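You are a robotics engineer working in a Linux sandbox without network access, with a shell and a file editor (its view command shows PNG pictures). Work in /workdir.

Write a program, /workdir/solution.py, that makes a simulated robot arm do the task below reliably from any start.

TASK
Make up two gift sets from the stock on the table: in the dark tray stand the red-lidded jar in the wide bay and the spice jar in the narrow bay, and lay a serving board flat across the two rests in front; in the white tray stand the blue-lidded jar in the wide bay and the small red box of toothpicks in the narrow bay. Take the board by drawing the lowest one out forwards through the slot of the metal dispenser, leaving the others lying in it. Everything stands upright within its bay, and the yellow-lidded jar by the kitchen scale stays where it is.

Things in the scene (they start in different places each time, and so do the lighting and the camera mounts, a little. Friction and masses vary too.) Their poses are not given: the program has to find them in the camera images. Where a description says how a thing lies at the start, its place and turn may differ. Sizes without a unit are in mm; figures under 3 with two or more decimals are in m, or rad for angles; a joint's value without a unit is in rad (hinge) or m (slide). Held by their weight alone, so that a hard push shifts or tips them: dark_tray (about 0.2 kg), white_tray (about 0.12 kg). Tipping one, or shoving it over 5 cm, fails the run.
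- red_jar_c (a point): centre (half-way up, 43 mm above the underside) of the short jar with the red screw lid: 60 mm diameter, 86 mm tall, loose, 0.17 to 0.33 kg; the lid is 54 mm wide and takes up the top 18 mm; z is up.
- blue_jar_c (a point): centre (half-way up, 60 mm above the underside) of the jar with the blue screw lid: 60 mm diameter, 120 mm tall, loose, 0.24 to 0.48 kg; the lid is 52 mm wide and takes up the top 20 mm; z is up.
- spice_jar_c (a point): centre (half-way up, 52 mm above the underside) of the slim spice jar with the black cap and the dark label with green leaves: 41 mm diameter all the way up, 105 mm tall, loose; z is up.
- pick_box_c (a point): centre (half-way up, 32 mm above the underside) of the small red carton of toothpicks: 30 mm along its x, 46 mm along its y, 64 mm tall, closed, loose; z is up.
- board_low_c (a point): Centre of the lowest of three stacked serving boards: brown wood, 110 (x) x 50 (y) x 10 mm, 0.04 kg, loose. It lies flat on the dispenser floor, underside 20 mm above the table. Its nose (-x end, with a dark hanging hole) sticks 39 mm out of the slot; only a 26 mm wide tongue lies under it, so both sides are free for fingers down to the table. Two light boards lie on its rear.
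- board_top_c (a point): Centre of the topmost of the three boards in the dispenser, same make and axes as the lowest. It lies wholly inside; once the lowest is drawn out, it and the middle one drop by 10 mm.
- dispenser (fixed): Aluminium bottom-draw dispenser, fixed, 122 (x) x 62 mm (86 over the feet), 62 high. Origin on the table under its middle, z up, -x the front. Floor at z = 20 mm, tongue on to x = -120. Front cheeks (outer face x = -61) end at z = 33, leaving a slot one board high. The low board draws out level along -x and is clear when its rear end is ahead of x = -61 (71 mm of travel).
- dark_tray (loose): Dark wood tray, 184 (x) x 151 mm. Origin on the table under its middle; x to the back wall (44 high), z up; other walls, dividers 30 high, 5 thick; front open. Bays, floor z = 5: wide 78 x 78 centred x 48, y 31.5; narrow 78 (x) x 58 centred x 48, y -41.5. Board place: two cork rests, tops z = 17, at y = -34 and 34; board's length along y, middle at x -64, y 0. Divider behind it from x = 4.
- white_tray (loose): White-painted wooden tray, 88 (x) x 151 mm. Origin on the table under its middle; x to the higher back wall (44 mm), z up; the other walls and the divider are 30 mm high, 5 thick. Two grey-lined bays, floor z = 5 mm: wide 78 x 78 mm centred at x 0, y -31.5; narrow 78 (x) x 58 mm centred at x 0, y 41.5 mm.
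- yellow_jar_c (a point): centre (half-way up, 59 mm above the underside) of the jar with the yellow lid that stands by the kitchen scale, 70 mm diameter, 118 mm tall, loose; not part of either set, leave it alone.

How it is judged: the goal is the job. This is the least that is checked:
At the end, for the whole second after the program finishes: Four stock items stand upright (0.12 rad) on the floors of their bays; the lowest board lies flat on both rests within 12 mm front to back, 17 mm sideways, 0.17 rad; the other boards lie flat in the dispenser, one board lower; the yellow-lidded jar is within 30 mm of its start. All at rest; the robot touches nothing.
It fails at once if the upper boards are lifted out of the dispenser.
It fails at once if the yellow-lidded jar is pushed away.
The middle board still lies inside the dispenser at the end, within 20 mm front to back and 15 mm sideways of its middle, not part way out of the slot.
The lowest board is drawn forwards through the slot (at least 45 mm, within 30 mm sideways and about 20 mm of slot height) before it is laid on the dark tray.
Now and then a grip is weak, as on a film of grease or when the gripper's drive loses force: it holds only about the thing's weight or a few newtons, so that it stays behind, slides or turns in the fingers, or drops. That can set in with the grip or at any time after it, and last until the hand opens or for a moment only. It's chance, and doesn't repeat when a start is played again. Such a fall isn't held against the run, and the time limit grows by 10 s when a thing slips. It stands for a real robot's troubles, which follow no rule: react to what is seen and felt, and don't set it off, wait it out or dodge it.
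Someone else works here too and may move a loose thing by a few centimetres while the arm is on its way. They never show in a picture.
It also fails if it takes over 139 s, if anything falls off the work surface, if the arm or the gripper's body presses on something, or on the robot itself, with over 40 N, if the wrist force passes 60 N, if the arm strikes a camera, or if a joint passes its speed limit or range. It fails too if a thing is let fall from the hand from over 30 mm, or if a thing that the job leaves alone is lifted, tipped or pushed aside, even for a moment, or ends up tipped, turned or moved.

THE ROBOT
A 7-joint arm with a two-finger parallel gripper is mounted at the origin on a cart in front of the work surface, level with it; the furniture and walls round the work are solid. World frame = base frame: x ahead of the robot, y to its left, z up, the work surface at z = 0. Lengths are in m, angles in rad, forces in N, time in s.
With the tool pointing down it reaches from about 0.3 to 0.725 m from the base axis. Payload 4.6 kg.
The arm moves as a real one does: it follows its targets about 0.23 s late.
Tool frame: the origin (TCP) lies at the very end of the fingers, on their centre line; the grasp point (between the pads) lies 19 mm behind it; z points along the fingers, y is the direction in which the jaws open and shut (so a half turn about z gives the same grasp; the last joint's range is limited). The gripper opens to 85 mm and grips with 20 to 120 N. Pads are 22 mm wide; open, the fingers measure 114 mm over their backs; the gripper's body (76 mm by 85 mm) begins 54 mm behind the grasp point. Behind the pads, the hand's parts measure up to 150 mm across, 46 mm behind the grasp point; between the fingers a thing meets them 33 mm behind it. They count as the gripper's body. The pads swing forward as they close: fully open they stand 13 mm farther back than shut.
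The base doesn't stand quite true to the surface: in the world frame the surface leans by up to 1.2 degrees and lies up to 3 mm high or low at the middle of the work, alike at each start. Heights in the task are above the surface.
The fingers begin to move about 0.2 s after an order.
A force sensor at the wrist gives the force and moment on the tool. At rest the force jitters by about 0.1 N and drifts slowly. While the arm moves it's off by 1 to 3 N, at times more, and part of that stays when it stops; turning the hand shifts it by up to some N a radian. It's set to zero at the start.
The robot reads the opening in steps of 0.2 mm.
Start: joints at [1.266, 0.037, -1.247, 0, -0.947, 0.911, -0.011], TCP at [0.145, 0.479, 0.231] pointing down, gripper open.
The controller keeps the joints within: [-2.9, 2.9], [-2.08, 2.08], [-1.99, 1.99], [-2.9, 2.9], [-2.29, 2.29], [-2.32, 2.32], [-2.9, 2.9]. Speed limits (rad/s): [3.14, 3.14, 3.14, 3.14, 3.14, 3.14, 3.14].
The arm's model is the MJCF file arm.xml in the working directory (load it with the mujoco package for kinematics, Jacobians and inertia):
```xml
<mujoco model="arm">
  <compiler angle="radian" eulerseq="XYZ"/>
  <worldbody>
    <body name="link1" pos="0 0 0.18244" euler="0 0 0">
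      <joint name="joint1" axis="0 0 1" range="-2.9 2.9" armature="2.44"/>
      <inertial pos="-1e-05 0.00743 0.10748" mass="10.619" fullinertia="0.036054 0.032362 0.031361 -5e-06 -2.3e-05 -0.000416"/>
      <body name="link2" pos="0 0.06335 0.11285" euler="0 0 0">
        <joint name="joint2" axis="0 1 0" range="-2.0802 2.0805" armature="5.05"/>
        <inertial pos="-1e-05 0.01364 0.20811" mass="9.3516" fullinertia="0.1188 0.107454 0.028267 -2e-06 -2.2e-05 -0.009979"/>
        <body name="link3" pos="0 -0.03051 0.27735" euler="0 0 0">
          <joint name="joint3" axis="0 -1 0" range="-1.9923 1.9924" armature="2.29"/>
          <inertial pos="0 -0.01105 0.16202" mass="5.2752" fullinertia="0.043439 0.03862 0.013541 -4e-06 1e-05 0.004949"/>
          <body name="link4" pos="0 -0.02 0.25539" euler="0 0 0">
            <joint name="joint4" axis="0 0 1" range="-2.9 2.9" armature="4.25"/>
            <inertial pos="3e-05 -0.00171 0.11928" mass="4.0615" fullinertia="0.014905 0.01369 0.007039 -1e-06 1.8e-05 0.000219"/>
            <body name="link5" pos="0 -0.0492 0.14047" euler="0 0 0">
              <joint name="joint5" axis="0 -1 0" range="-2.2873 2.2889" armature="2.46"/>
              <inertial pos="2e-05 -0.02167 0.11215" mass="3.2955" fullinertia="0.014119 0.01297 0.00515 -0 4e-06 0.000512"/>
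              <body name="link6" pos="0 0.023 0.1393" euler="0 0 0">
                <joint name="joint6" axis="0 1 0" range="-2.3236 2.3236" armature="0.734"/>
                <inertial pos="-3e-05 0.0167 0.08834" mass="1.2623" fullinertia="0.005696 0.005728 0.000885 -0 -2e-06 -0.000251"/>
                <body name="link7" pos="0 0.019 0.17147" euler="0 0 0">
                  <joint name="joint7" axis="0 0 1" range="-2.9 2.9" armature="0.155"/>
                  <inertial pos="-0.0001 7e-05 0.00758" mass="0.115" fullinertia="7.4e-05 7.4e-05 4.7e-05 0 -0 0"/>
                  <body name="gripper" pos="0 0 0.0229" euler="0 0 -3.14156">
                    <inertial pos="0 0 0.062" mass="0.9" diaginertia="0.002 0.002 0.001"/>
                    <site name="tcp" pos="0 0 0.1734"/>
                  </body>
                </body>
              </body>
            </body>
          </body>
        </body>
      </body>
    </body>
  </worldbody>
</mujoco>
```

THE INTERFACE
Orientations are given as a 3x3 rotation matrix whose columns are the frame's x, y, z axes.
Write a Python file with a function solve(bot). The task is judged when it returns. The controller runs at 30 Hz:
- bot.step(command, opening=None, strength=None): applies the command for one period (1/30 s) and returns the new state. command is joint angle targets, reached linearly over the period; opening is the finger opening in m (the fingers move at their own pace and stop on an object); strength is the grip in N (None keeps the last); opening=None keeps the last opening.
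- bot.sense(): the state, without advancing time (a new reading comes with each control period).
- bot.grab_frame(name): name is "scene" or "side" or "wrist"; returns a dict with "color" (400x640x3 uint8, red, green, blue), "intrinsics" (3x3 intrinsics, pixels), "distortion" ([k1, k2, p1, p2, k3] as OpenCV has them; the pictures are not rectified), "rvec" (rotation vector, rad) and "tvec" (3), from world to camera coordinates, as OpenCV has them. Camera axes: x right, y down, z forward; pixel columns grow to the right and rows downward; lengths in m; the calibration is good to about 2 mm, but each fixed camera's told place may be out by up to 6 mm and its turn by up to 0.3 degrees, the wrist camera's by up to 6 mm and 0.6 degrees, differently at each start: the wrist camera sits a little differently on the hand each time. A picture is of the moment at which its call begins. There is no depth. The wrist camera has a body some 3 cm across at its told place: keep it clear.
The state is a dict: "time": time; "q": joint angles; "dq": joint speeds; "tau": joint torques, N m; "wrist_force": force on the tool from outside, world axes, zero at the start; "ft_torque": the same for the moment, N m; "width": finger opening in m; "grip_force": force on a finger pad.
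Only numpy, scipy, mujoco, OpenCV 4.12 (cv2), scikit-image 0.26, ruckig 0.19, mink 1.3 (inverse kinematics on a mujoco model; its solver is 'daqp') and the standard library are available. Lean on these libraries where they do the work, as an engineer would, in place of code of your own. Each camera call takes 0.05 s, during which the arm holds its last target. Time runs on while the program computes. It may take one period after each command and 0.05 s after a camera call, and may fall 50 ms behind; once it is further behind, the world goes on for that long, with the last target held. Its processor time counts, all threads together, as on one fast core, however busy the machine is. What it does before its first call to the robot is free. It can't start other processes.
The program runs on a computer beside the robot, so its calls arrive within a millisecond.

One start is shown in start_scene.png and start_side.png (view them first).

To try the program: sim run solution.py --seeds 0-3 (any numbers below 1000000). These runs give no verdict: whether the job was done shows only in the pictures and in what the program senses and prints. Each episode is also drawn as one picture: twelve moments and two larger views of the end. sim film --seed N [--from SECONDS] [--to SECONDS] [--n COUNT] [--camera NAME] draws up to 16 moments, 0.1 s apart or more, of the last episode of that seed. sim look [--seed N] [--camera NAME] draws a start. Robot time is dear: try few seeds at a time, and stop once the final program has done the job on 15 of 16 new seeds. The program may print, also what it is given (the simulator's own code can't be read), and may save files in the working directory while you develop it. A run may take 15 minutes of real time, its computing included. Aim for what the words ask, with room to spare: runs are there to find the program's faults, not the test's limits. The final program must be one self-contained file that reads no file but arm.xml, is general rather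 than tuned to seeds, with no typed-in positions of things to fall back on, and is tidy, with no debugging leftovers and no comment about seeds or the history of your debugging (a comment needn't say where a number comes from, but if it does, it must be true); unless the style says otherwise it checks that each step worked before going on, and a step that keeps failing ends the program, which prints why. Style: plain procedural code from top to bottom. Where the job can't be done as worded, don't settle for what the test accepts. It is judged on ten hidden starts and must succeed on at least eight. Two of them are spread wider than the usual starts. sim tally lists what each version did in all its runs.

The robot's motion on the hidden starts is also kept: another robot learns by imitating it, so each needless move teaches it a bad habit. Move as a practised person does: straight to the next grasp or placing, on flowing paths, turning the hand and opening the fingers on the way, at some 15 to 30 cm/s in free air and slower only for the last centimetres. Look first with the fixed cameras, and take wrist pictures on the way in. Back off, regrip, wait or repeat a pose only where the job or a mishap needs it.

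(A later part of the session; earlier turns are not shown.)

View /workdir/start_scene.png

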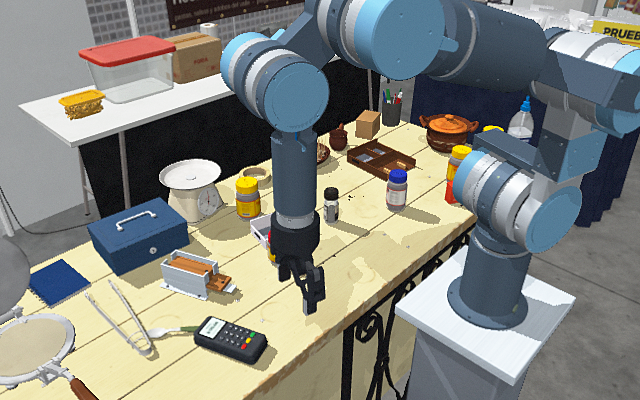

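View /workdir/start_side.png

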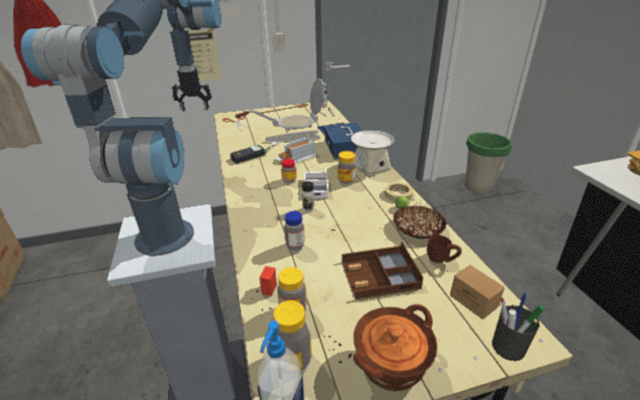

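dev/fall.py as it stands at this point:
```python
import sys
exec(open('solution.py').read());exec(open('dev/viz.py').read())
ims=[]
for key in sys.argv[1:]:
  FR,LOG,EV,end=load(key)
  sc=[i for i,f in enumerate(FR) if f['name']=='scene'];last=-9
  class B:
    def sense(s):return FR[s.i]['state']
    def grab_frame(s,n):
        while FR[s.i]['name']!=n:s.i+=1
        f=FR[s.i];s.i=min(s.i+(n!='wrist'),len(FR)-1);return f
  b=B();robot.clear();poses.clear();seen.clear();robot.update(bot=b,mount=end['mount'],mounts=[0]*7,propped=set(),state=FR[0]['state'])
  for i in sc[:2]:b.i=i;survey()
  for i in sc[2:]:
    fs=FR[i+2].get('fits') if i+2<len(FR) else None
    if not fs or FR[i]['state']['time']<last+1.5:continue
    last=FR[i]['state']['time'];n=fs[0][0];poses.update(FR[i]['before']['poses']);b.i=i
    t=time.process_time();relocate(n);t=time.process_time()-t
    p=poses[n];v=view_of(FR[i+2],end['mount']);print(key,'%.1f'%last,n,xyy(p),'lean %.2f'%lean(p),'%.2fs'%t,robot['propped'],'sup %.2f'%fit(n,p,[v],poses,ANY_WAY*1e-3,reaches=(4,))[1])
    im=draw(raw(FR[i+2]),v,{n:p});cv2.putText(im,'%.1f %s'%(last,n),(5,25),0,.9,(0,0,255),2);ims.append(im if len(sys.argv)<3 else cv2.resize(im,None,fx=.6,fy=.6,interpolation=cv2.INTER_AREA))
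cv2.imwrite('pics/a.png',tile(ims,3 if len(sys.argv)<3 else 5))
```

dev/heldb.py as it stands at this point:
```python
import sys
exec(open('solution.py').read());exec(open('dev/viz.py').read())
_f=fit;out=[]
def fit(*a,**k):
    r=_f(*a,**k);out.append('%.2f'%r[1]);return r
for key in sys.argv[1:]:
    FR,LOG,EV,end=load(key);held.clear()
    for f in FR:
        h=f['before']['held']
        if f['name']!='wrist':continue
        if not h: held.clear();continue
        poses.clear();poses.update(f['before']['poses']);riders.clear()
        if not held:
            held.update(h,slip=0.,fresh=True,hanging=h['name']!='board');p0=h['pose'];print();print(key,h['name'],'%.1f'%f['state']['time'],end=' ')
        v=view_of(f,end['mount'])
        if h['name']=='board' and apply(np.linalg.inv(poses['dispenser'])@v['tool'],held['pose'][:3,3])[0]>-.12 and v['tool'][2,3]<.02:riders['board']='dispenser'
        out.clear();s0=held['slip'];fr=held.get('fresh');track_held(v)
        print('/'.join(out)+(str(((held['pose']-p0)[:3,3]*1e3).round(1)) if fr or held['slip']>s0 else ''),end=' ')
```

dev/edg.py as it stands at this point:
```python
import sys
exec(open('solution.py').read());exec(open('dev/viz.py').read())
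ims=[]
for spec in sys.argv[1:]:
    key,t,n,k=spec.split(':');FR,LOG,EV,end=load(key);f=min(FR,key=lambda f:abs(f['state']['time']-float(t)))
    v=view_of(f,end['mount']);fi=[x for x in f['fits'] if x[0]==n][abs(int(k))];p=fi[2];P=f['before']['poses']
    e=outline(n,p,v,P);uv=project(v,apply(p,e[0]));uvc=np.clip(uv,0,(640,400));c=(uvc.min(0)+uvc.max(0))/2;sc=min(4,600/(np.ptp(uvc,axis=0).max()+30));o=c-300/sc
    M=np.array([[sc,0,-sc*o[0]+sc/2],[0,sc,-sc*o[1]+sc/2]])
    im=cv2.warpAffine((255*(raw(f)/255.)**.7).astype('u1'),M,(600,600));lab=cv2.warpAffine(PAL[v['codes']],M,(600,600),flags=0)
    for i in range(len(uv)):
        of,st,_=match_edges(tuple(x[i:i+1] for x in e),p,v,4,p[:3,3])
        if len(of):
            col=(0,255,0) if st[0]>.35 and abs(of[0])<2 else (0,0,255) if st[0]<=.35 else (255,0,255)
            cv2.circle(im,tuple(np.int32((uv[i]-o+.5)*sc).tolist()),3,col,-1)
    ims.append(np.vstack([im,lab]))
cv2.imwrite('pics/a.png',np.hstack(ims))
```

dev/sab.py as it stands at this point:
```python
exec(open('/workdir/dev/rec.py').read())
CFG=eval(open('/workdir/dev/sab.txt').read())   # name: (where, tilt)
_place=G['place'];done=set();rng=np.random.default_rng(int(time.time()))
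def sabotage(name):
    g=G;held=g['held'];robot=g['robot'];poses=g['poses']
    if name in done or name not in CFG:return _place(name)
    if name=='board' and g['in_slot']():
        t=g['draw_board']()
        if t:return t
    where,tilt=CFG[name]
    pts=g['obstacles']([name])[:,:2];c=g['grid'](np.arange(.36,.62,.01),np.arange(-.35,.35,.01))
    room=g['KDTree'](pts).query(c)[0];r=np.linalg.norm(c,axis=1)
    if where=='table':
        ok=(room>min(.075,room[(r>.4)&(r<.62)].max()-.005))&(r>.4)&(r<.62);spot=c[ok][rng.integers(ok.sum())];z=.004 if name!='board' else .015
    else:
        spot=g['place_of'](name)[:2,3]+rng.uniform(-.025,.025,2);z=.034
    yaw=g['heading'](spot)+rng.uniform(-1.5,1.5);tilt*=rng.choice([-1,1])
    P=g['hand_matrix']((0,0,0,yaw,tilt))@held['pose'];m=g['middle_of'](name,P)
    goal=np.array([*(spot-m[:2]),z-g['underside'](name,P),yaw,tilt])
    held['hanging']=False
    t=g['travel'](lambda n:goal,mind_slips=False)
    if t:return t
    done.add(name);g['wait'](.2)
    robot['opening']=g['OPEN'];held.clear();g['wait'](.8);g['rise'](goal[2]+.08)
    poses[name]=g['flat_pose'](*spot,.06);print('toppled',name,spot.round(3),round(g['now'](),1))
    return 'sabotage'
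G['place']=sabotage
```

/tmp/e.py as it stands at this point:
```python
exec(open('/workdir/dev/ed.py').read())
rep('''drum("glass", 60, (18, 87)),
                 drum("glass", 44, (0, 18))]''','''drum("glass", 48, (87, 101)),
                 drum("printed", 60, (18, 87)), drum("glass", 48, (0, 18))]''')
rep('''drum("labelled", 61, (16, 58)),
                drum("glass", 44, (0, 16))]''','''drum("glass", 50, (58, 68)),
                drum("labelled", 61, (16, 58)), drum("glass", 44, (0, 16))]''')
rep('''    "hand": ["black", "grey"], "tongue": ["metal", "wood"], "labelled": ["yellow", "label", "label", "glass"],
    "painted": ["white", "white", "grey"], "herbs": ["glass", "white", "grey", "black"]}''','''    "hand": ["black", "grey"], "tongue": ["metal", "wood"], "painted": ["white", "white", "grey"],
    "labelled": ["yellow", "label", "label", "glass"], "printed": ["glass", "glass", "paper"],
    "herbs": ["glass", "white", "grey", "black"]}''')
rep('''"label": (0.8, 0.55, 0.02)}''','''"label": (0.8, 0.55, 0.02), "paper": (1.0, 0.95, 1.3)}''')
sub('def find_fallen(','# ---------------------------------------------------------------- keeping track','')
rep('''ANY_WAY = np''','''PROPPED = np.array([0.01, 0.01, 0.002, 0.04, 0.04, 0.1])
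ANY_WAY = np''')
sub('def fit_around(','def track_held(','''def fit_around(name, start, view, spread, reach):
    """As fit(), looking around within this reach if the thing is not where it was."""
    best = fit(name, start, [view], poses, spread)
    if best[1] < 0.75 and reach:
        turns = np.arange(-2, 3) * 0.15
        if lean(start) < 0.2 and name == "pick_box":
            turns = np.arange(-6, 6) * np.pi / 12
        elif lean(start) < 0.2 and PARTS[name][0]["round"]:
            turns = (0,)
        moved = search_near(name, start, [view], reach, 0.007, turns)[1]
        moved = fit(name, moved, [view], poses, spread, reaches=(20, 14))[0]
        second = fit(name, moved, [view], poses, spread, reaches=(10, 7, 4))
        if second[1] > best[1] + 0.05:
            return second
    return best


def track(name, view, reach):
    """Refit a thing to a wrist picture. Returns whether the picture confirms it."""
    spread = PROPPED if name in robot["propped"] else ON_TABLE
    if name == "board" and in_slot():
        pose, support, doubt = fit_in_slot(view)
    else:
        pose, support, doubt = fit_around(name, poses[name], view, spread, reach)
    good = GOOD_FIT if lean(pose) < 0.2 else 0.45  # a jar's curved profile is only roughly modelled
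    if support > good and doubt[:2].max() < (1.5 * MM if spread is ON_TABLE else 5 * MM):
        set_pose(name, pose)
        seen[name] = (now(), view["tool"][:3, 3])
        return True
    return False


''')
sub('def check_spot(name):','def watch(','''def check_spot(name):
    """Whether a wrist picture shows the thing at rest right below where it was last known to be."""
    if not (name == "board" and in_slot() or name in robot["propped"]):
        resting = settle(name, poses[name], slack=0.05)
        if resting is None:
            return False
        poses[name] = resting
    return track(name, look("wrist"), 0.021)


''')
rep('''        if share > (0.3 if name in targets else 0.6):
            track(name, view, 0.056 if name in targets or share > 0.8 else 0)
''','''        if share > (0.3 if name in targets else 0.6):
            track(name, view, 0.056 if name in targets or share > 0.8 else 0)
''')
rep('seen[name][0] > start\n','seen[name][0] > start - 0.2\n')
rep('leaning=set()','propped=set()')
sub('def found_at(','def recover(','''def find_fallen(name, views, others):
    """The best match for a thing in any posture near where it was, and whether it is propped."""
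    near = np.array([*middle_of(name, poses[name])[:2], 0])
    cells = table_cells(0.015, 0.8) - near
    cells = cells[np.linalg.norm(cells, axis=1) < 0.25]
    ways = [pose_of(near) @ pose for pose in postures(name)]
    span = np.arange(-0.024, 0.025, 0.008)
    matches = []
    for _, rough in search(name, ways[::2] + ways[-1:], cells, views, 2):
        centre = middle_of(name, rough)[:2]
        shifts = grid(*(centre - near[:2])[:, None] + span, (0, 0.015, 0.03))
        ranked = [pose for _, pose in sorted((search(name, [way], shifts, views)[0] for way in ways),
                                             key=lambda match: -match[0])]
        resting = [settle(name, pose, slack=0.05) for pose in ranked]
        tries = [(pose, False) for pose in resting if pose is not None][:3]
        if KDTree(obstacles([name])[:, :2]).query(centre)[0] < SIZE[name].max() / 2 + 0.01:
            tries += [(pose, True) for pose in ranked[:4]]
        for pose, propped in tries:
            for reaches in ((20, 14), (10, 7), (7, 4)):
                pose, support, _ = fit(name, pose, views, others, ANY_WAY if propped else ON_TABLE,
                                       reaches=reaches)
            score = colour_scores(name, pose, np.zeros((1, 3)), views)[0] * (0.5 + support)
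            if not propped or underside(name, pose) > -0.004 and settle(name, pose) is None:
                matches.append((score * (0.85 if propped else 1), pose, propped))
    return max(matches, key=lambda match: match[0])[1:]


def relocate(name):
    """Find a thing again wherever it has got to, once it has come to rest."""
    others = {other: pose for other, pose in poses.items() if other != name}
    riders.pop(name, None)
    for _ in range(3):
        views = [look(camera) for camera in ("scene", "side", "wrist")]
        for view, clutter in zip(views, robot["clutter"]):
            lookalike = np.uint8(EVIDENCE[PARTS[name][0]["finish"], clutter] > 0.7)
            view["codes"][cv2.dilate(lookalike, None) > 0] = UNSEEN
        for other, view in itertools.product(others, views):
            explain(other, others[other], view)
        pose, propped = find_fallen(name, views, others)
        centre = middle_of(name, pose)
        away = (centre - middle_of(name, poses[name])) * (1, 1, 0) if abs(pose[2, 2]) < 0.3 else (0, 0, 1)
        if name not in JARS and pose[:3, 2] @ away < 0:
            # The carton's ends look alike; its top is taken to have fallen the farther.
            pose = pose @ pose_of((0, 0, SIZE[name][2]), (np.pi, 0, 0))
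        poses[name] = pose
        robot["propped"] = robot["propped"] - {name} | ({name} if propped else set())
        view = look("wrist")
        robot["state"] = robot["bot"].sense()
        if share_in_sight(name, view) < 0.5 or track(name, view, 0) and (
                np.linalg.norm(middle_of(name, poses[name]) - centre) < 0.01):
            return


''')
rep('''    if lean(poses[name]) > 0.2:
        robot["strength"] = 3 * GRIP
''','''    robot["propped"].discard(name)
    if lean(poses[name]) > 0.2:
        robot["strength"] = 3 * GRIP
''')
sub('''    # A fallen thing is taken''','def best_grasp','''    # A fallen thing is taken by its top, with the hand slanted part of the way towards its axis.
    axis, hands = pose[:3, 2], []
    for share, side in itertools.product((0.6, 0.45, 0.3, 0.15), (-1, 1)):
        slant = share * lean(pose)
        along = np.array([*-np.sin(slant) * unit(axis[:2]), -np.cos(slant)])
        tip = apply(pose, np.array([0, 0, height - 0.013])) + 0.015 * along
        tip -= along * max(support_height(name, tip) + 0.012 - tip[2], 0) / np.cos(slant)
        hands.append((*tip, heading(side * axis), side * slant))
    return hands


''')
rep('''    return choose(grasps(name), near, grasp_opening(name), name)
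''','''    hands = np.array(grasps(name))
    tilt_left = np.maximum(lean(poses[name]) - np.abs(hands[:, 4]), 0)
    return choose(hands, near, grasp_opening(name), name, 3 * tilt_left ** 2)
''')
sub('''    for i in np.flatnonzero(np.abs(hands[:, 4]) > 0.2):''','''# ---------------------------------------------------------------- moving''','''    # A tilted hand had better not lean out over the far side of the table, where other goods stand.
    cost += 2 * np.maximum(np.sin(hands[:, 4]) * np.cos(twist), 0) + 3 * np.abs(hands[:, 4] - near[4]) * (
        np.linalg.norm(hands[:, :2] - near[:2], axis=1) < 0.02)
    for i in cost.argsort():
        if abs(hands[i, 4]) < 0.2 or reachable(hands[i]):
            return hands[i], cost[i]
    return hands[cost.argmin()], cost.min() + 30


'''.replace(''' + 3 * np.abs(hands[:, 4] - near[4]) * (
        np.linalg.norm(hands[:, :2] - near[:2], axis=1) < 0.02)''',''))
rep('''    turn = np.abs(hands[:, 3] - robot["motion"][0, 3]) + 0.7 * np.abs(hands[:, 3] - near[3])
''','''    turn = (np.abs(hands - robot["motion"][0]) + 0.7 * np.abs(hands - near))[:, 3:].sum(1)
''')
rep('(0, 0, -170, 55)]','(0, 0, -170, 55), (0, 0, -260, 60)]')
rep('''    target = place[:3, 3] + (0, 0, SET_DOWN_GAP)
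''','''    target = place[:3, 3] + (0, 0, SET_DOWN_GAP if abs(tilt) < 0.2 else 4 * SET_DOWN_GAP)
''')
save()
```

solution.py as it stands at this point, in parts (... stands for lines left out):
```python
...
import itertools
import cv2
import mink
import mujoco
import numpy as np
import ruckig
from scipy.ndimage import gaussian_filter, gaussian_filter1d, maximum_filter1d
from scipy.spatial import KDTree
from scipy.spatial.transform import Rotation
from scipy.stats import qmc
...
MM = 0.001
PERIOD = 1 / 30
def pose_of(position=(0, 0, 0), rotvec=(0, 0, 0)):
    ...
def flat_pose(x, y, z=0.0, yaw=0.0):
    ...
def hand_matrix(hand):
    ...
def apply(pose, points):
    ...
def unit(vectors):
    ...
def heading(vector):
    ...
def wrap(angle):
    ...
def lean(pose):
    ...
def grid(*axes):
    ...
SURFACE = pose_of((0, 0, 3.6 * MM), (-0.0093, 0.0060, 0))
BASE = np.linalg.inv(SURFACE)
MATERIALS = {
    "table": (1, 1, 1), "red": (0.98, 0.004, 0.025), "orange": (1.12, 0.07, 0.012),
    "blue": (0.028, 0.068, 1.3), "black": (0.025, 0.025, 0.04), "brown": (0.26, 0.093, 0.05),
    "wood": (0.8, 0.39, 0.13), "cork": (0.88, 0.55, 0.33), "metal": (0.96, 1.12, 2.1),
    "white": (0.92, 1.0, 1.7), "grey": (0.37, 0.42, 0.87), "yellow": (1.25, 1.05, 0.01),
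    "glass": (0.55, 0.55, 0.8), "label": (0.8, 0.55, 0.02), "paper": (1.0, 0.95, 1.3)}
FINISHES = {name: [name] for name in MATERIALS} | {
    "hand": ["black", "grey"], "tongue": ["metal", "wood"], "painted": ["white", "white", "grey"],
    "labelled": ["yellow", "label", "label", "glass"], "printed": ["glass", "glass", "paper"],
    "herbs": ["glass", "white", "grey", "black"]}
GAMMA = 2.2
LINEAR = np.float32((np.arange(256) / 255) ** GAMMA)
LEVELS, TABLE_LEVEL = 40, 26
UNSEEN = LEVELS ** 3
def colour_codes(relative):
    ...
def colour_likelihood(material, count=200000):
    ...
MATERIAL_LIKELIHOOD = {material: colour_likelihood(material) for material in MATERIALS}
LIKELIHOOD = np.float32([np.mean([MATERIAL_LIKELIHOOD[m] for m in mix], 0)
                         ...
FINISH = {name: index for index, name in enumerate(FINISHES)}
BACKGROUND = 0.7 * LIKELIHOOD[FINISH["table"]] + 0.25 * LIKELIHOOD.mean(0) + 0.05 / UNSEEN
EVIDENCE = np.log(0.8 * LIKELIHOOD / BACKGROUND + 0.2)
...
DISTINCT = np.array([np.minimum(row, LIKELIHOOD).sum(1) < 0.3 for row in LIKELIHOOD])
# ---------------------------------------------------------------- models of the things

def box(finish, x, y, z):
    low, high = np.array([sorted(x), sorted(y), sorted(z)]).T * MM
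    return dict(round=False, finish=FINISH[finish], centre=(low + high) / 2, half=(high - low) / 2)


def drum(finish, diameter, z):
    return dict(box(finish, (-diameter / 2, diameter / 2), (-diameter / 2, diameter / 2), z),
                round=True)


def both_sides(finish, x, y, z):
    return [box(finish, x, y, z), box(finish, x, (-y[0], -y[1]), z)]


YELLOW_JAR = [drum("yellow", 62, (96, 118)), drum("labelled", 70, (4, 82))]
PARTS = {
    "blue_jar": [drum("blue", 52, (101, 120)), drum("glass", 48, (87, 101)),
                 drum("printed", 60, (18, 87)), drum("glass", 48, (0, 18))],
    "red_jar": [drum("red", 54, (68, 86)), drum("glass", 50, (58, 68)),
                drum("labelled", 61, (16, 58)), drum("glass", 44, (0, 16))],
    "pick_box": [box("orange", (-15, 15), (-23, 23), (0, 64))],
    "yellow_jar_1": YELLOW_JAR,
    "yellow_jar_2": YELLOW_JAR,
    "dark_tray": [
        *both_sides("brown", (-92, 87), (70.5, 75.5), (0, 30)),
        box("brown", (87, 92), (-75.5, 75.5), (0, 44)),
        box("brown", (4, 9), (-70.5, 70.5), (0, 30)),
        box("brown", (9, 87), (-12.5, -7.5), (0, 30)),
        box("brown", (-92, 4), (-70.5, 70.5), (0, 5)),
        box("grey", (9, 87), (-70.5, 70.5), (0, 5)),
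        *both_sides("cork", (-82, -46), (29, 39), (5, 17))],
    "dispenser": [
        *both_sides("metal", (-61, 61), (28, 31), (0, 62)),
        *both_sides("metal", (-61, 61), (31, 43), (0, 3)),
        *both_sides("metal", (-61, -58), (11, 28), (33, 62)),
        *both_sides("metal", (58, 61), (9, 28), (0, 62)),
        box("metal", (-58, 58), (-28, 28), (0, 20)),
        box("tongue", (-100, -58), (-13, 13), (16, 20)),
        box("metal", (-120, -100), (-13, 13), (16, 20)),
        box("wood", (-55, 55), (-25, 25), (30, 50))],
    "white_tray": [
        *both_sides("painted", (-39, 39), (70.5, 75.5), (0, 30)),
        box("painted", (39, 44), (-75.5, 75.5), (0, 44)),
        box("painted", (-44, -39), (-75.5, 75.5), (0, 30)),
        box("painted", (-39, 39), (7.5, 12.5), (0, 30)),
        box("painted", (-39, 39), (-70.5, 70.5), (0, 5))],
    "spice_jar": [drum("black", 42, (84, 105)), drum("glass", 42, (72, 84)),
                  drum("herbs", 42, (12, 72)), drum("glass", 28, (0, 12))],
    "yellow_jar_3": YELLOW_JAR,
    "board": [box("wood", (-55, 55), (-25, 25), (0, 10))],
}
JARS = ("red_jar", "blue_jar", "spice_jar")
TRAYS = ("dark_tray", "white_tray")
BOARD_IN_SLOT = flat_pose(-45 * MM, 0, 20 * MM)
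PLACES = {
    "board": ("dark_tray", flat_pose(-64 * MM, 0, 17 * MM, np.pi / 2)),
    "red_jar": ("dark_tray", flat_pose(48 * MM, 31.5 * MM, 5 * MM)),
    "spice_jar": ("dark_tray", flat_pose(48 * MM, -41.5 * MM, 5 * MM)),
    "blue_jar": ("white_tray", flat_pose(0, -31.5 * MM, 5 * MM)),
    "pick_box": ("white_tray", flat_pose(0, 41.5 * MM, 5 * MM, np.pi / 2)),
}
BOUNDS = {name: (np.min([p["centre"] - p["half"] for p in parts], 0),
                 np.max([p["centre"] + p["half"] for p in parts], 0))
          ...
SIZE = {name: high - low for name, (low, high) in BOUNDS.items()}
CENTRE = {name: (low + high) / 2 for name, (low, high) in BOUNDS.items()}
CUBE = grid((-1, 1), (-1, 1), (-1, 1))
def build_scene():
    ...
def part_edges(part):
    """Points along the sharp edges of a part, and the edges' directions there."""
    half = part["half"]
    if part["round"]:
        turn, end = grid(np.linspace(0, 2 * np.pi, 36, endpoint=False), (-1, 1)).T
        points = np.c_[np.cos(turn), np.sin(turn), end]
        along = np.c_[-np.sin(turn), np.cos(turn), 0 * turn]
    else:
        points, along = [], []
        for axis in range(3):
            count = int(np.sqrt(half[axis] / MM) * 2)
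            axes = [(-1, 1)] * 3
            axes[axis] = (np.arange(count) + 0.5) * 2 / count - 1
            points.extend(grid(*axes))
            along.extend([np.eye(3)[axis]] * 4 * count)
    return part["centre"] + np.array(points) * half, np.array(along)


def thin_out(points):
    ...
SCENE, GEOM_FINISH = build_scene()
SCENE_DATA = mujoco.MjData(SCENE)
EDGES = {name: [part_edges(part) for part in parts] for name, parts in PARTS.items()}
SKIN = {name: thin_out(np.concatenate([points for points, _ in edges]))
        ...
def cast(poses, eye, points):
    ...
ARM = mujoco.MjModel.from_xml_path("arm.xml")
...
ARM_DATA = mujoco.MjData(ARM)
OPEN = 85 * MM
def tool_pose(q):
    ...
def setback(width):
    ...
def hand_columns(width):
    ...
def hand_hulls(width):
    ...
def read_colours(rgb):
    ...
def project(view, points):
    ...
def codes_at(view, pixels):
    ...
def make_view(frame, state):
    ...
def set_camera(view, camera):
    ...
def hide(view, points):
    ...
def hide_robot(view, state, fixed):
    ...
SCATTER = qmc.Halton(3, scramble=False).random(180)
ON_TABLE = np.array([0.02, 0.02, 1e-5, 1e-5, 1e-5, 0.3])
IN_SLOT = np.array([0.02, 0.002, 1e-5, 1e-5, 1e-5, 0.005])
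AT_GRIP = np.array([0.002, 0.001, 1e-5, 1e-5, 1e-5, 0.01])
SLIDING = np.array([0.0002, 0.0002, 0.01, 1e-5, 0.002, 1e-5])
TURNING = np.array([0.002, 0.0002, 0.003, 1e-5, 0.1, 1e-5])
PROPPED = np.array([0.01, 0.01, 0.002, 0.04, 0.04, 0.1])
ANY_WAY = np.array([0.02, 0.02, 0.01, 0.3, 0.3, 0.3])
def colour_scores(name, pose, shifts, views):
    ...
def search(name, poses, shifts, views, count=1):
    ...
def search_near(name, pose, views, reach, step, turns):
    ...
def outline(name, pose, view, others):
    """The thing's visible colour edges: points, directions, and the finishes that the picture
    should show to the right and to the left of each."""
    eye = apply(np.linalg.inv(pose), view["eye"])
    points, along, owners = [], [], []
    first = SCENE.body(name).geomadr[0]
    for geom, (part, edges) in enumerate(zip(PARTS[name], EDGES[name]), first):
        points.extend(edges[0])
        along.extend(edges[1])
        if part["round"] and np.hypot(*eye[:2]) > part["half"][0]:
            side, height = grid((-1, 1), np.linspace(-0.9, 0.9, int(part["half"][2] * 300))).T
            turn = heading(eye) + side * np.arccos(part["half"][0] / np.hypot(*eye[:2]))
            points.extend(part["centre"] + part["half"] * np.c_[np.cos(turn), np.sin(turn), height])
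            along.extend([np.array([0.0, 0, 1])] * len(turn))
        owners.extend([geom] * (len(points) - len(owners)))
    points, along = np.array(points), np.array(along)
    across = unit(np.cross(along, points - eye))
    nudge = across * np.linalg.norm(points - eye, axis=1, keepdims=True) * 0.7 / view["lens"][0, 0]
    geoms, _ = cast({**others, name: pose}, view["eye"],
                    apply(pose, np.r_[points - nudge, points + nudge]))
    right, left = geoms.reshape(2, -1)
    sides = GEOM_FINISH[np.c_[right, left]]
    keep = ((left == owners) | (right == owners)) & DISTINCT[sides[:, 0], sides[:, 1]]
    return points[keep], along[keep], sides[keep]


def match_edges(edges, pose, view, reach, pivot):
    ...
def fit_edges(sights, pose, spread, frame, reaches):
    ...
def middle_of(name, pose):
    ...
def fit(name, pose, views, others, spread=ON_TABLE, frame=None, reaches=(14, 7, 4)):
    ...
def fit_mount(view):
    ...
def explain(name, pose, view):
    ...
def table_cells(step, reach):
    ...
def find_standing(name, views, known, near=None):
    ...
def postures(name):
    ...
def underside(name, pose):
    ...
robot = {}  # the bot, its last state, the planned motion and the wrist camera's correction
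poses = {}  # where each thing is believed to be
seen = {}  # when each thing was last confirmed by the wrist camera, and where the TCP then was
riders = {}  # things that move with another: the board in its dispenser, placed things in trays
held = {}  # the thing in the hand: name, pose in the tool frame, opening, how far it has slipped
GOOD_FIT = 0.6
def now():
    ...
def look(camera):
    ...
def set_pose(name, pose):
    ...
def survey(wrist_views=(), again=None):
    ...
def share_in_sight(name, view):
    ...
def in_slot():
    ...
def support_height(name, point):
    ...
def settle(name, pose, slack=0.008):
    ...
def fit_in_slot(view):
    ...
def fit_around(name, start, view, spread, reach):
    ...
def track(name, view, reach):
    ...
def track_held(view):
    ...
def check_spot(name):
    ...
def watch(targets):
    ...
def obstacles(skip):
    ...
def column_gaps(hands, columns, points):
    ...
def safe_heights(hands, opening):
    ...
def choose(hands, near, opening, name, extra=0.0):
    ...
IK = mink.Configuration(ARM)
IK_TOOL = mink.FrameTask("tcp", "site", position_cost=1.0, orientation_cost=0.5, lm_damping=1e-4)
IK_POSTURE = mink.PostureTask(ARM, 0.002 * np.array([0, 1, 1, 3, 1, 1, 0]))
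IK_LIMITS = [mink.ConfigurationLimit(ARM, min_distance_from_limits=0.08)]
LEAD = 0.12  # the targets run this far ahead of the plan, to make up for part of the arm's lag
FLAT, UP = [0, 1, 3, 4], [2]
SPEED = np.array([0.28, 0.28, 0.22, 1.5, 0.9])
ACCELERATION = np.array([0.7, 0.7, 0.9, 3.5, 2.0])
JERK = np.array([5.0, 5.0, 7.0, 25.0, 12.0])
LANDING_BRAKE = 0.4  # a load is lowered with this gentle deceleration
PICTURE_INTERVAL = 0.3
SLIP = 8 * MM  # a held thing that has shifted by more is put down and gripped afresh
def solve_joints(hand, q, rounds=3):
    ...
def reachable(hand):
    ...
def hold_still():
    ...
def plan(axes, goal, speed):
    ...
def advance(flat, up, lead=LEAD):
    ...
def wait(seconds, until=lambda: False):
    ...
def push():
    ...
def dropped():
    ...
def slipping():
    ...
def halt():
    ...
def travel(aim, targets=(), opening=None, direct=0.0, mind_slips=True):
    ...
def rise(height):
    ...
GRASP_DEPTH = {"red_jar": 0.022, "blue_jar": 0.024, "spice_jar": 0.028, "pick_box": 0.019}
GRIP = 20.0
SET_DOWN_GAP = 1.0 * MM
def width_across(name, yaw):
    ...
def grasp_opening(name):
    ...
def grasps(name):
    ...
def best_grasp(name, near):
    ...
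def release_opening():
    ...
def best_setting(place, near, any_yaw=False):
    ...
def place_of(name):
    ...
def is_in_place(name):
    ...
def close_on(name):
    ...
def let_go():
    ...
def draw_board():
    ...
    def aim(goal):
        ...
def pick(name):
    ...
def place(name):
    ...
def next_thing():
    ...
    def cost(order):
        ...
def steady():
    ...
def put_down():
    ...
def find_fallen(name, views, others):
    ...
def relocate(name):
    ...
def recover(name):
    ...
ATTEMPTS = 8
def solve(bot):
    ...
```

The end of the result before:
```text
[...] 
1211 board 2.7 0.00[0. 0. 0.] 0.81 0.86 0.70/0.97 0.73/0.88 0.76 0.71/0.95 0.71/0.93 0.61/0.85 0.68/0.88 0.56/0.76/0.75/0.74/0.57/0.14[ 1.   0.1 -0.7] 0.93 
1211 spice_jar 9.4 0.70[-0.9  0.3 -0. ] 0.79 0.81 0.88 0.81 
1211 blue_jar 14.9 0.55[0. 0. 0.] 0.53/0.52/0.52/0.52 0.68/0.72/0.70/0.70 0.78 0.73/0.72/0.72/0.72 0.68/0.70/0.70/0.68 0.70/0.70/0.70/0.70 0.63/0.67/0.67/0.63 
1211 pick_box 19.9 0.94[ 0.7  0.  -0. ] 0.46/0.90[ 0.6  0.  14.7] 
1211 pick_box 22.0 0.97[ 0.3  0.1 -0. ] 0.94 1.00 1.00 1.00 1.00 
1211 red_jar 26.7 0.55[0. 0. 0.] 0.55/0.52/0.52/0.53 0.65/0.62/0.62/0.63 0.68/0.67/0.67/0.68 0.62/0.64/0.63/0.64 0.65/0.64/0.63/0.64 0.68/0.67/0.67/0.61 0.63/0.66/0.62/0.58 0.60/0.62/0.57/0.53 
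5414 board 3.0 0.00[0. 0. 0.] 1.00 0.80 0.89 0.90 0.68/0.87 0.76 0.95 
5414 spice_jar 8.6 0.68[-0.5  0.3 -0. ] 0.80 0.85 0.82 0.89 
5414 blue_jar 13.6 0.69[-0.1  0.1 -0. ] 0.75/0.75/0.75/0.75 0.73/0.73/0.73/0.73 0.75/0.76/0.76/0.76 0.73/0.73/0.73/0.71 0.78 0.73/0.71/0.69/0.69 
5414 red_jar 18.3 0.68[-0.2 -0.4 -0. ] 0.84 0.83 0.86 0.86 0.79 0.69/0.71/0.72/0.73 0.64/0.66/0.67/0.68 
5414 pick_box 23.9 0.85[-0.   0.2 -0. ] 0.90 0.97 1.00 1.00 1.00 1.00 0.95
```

```bash
cd /workdir && cat > /tmp/e.py <<'E'
exec(open('/workdir/dev/ed.py').read())
rep('''drum("glass", 48, (87, 101)),
                 drum("printed", 60, (18, 87)), drum("glass", 48, (0, 18))]''','''drum("printed", 60, (18, 87)),
                 drum("glass", 48, (0, 18))]''')
rep('''drum("glass", 50, (58, 68)),
                drum("labelled", 61, (16, 58)), drum("glass", 44, (0, 16))]''','''drum("labelled", 61, (16, 58)),
                drum("glass", 44, (0, 16))]''')
save()
E
python /tmp/e.py; python dev/fall.py sabA; python dev/heldb.py 1211 5414 | grep _jar| cut -c1-200;  python dev/edg.py 1211:15.3:blue_jar:0 1211:27:red_jar:0 1211:26.0:red_jar:0
```

View /workdir/pics/a.png

```text
sabA 9.3 board [ 368.8 -230.4    0.    97. ] lean 0.00 0.26s set() sup 0.95
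sabA 21.1 red_jar [530.3 183.8  30.5  11.1] lean 1.57 0.51s set() sup 0.65
sabA 28.5 blue_jar [374.1 136.5  30.   -9.7] lean 1.57 0.49s set() sup 0.65
sabA 36.9 spice_jar [ 536.6 -156.6   21.   135.8] lean 1.57 0.46s set() sup 0.62
sabA 40.1 pick_box [ 474.4 -262.7    0.   101.7] lean 0.00 0.59s set() sup 0.93
sabA 47.5 pick_box [548.8 173.1  15.  -19.9] lean 1.57 0.63s set() sup 0.97
sabA 51.4 pick_box [580.7 228.5  15.    3.7] lean 1.57 0.60s set() sup 0.93
sabA 53.5 pick_box [580.5 228.5  15.  -42. ] lean 1.57 0.57s set() sup 0.91
sabA 65.8 blue_jar [378.3 146.4  30.  134.7] lean 1.57 0.49s set() sup 0.67
sabA 70.5 red_jar [ 778.1  228.1   30.5 -142.2] lean 1.57 1.49s set() sup 0.30
1211 spice_jar 9.4 0.70[-0.9  0.3 -0. ] 0.79 0.81 0.88 0.81 
1211 blue_jar 14.9 0.55[0. 0. 0.] 0.53/0.52/0.52/0.52 0.68/0.72/0.70/0.70 0.78 0.73/0.72/0.72/0.72 0.68/0.70/0.70/0.68 0.70/0.70/0.70/0.70 0.63/0.67/0.67/0.63 
1211 red_jar 26.7 0.65[ 0.   0.2 -0. ] 0.66/0.66/0.65/0.65 0.77 0.75 0.79 0.77 0.77 0.77 0.68/0.72/0.66/0.60 
5414 spice_jar 8.6 0.68[-0.5  0.3 -0. ] 0.80 0.85 0.82 0.89 
5414 blue_jar 13.6 0.69[-0.1  0.1 -0. ] 0.75/0.75/0.75/0.75 0.75/0.73/0.73/0.73 0.75/0.76/0.76/0.76 0.73/0.73/0.73/0.71 0.78 0.73/0.71/0.71/0.69 
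5414 red_jar 18.3 0.78[-0.2 -0.4 -0. ] 0.98 0.96 1.00 1.00 0.92 0.80 0.74/0.76/0.76/0.76
```

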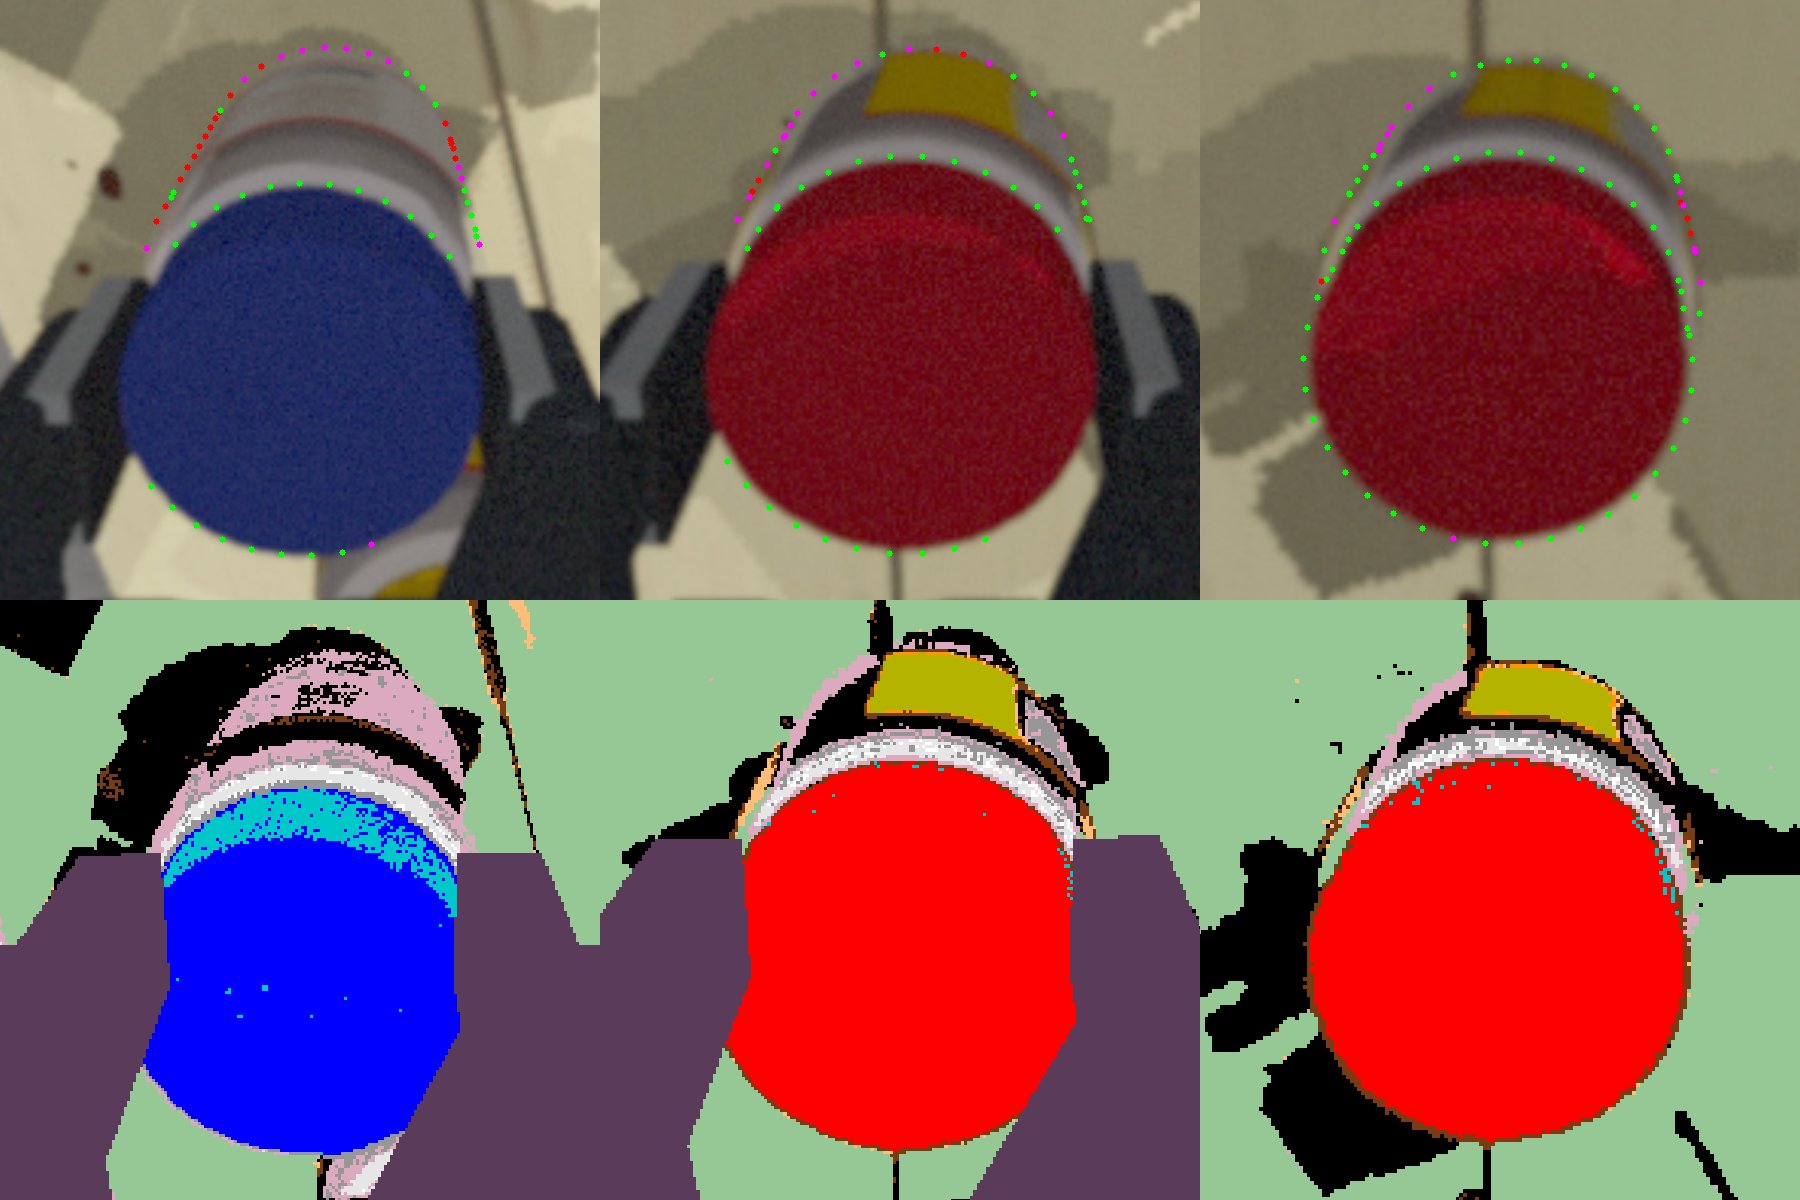

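```bash
cd /workdir && cat > /tmp/e.py <<'E'
exec(open('/workdir/dev/ed.py').read())
rep('''def drum(finish, diameter, z):
    return dict(box(finish, (-diameter / 2, diameter / 2), (-diameter / 2, diameter / 2), z),
                round=True)
''','''def drum(finish, diameter, z, marks=24):
    """An upright cylinder whose rims are each looked for at this many points."""
    across = (-diameter / 2, diameter / 2)
    return dict(box(finish, across, across, z), round=True, marks=marks)
''')
rep('(101, 120))','(101, 120), 72)');rep('(68, 86))','(68, 86), 72)');rep('(84, 105))','(84, 105), 60)');rep('(96, 118))','(96, 118), 60)')
rep('np.linspace(0, 2 * np.pi, 36, endpoint=False)','np.arange(part["marks"]) * 2 * np.pi / part["marks"]')
rep('''            side, height = grid((-1, 1), np.linspace(-0.9, 0.9, int(part["half"][2] * 300))).T
''','''            count = max(int(part["half"][2] * part["marks"] * 8), 1)
            side, height = grid((-1, 1), (np.arange(count) + 0.5) * 2 / count - 1).T
''')
save()
E
python /tmp/e.py; python dev/fall.py sabA; python dev/heldb.py 1211 5414 | grep _jar| cut -c1-200; sim run dev/sab.py --seeds 8
```

```text
sabA 9.3 board [ 368.8 -230.4    0.    97. ] lean 0.00 0.26s set() sup 0.95
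sabA 21.1 red_jar [530.7 184.1  30.5  12. ] lean 1.57 0.50s set() sup 0.77
sabA 28.5 blue_jar [374.1 135.9  30.  -10.4] lean 1.57 0.55s set() sup 0.70
sabA 36.9 spice_jar [ 537.2 -156.1   21.   147.9] lean 1.57 0.43s set() sup 0.66
sabA 40.1 pick_box [ 474.4 -262.7    0.   101.7] lean 0.00 0.67s set() sup 0.93
sabA 47.5 pick_box [548.8 173.1  15.  -19.9] lean 1.57 0.63s set() sup 0.97
sabA 51.4 pick_box [580.7 228.5  15.    3.7] lean 1.57 0.66s set() sup 0.93
sabA 53.5 pick_box [580.5 228.5  15.  -42. ] lean 1.57 0.64s set() sup 0.91
sabA 65.8 blue_jar [378.1 146.4  30.  129.2] lean 1.57 0.53s set() sup 0.76
sabA 70.5 red_jar [ 778.3  227.3   30.5 -142.2] lean 1.57 1.60s set() sup 0.28
1211 spice_jar 9.4 0.66[-0.9  0.3 -0. ] 0.70/0.70/0.70/0.74 0.77 0.87 0.85 
1211 blue_jar 14.9 0.75[-0.2 -0.3 -0. ] 0.72/0.73/0.72/0.72 0.78 0.91 0.79 0.79 0.79 0.82 
1211 red_jar 26.7 0.78[-0.   0.1 -0. ] 0.85 0.86 0.85 0.83 0.83 0.82 0.85 0.80 
5414 spice_jar 8.6 0.75[-0.6  0.2 -0. ] 0.79 0.87 0.89 0.91 
5414 blue_jar 13.6 0.82[-0.3 -0.  -0. ] 0.86 0.80 0.85 0.89 0.86 0.85 
5414 red_jar 18.3 0.89[-0.4 -0.4 -0. ] 0.97 0.92 1.00 0.98 0.97 0.85 0.79 
seed 8: ran (58.9 s, 2.25 s of it while the program computed)
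  peaks (forces smoothed over 0.04 s; joint_speed as a share of its limit): {'wrist_N': 40.68, 'joint_speed': 0.86}; upsets: ['red_jar was moved 16 mm at 1.7 s']
  printed:
    toppled board [ 0.45 -0.03] 7.5
    7.5 s, board: sabotage
    toppled red_jar [0.5  0.25] 18.8
    18.8 s, red_jar: sabotage
    toppled blue_jar [0.4  0.03] 27.0
    27.0 s, blue_jar: sabotage
    toppled spice_jar [ 0.37 -0.3 ] 34.5
    34.5 s, spice_jar: sabotage
    toppled pick_box [0.41 0.15] 41.9
    41.9 s, pick_box: sabotage
    53.7 s, spice_jar: it is not seen standing in its place
    56.1 s, red_jar: the hand met something
    olution.py", line 1381, in solve
        recover(name)
        ~~~~~~~^^^^^^
      File "<string>", line 10, in g
      File "solution.py", line 1344, in recover
        survey([look("wrist")], again=PLACES[name][0])
        ~~~~~~^^^^^^^^^^^^^^^^^^^^^^^^^^^^^^^^^^^^^^^^
      File "<string>", line 10, in g
      File "solution.py", line 646, in survey
        score, pose = find_standing(name, views, known, poses[name][:2, 3] if name in seen else None)
                      ~~~~~~~~~~~~~^^^^^^^^^^^^^^^^^^^^^^^^^^^^^^^^^^^^^^^^^^^^^^^^^^^^^^^^^^^^^^^^^^
      File "solution.py", line 573, in find_standing
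        for _, pose in search(name, poses, cells - middle, views, 3)),
                       ~~~~~~^^^^^^^^^^^^^^^^^^^^^^^^^^^^^^^^^^^^^^^
      File "solution.py", line 412, in search
        i, j = np.unravel_index(scores.argmax(), scores.shape)
                                ~~~~~~~~~~~~~^^
    ValueError: attempt to get argmax of an empty sequence
    
    key 8692
seed 8 drawn, picture: /workdir/pics/film_46_8.png
1 run
```

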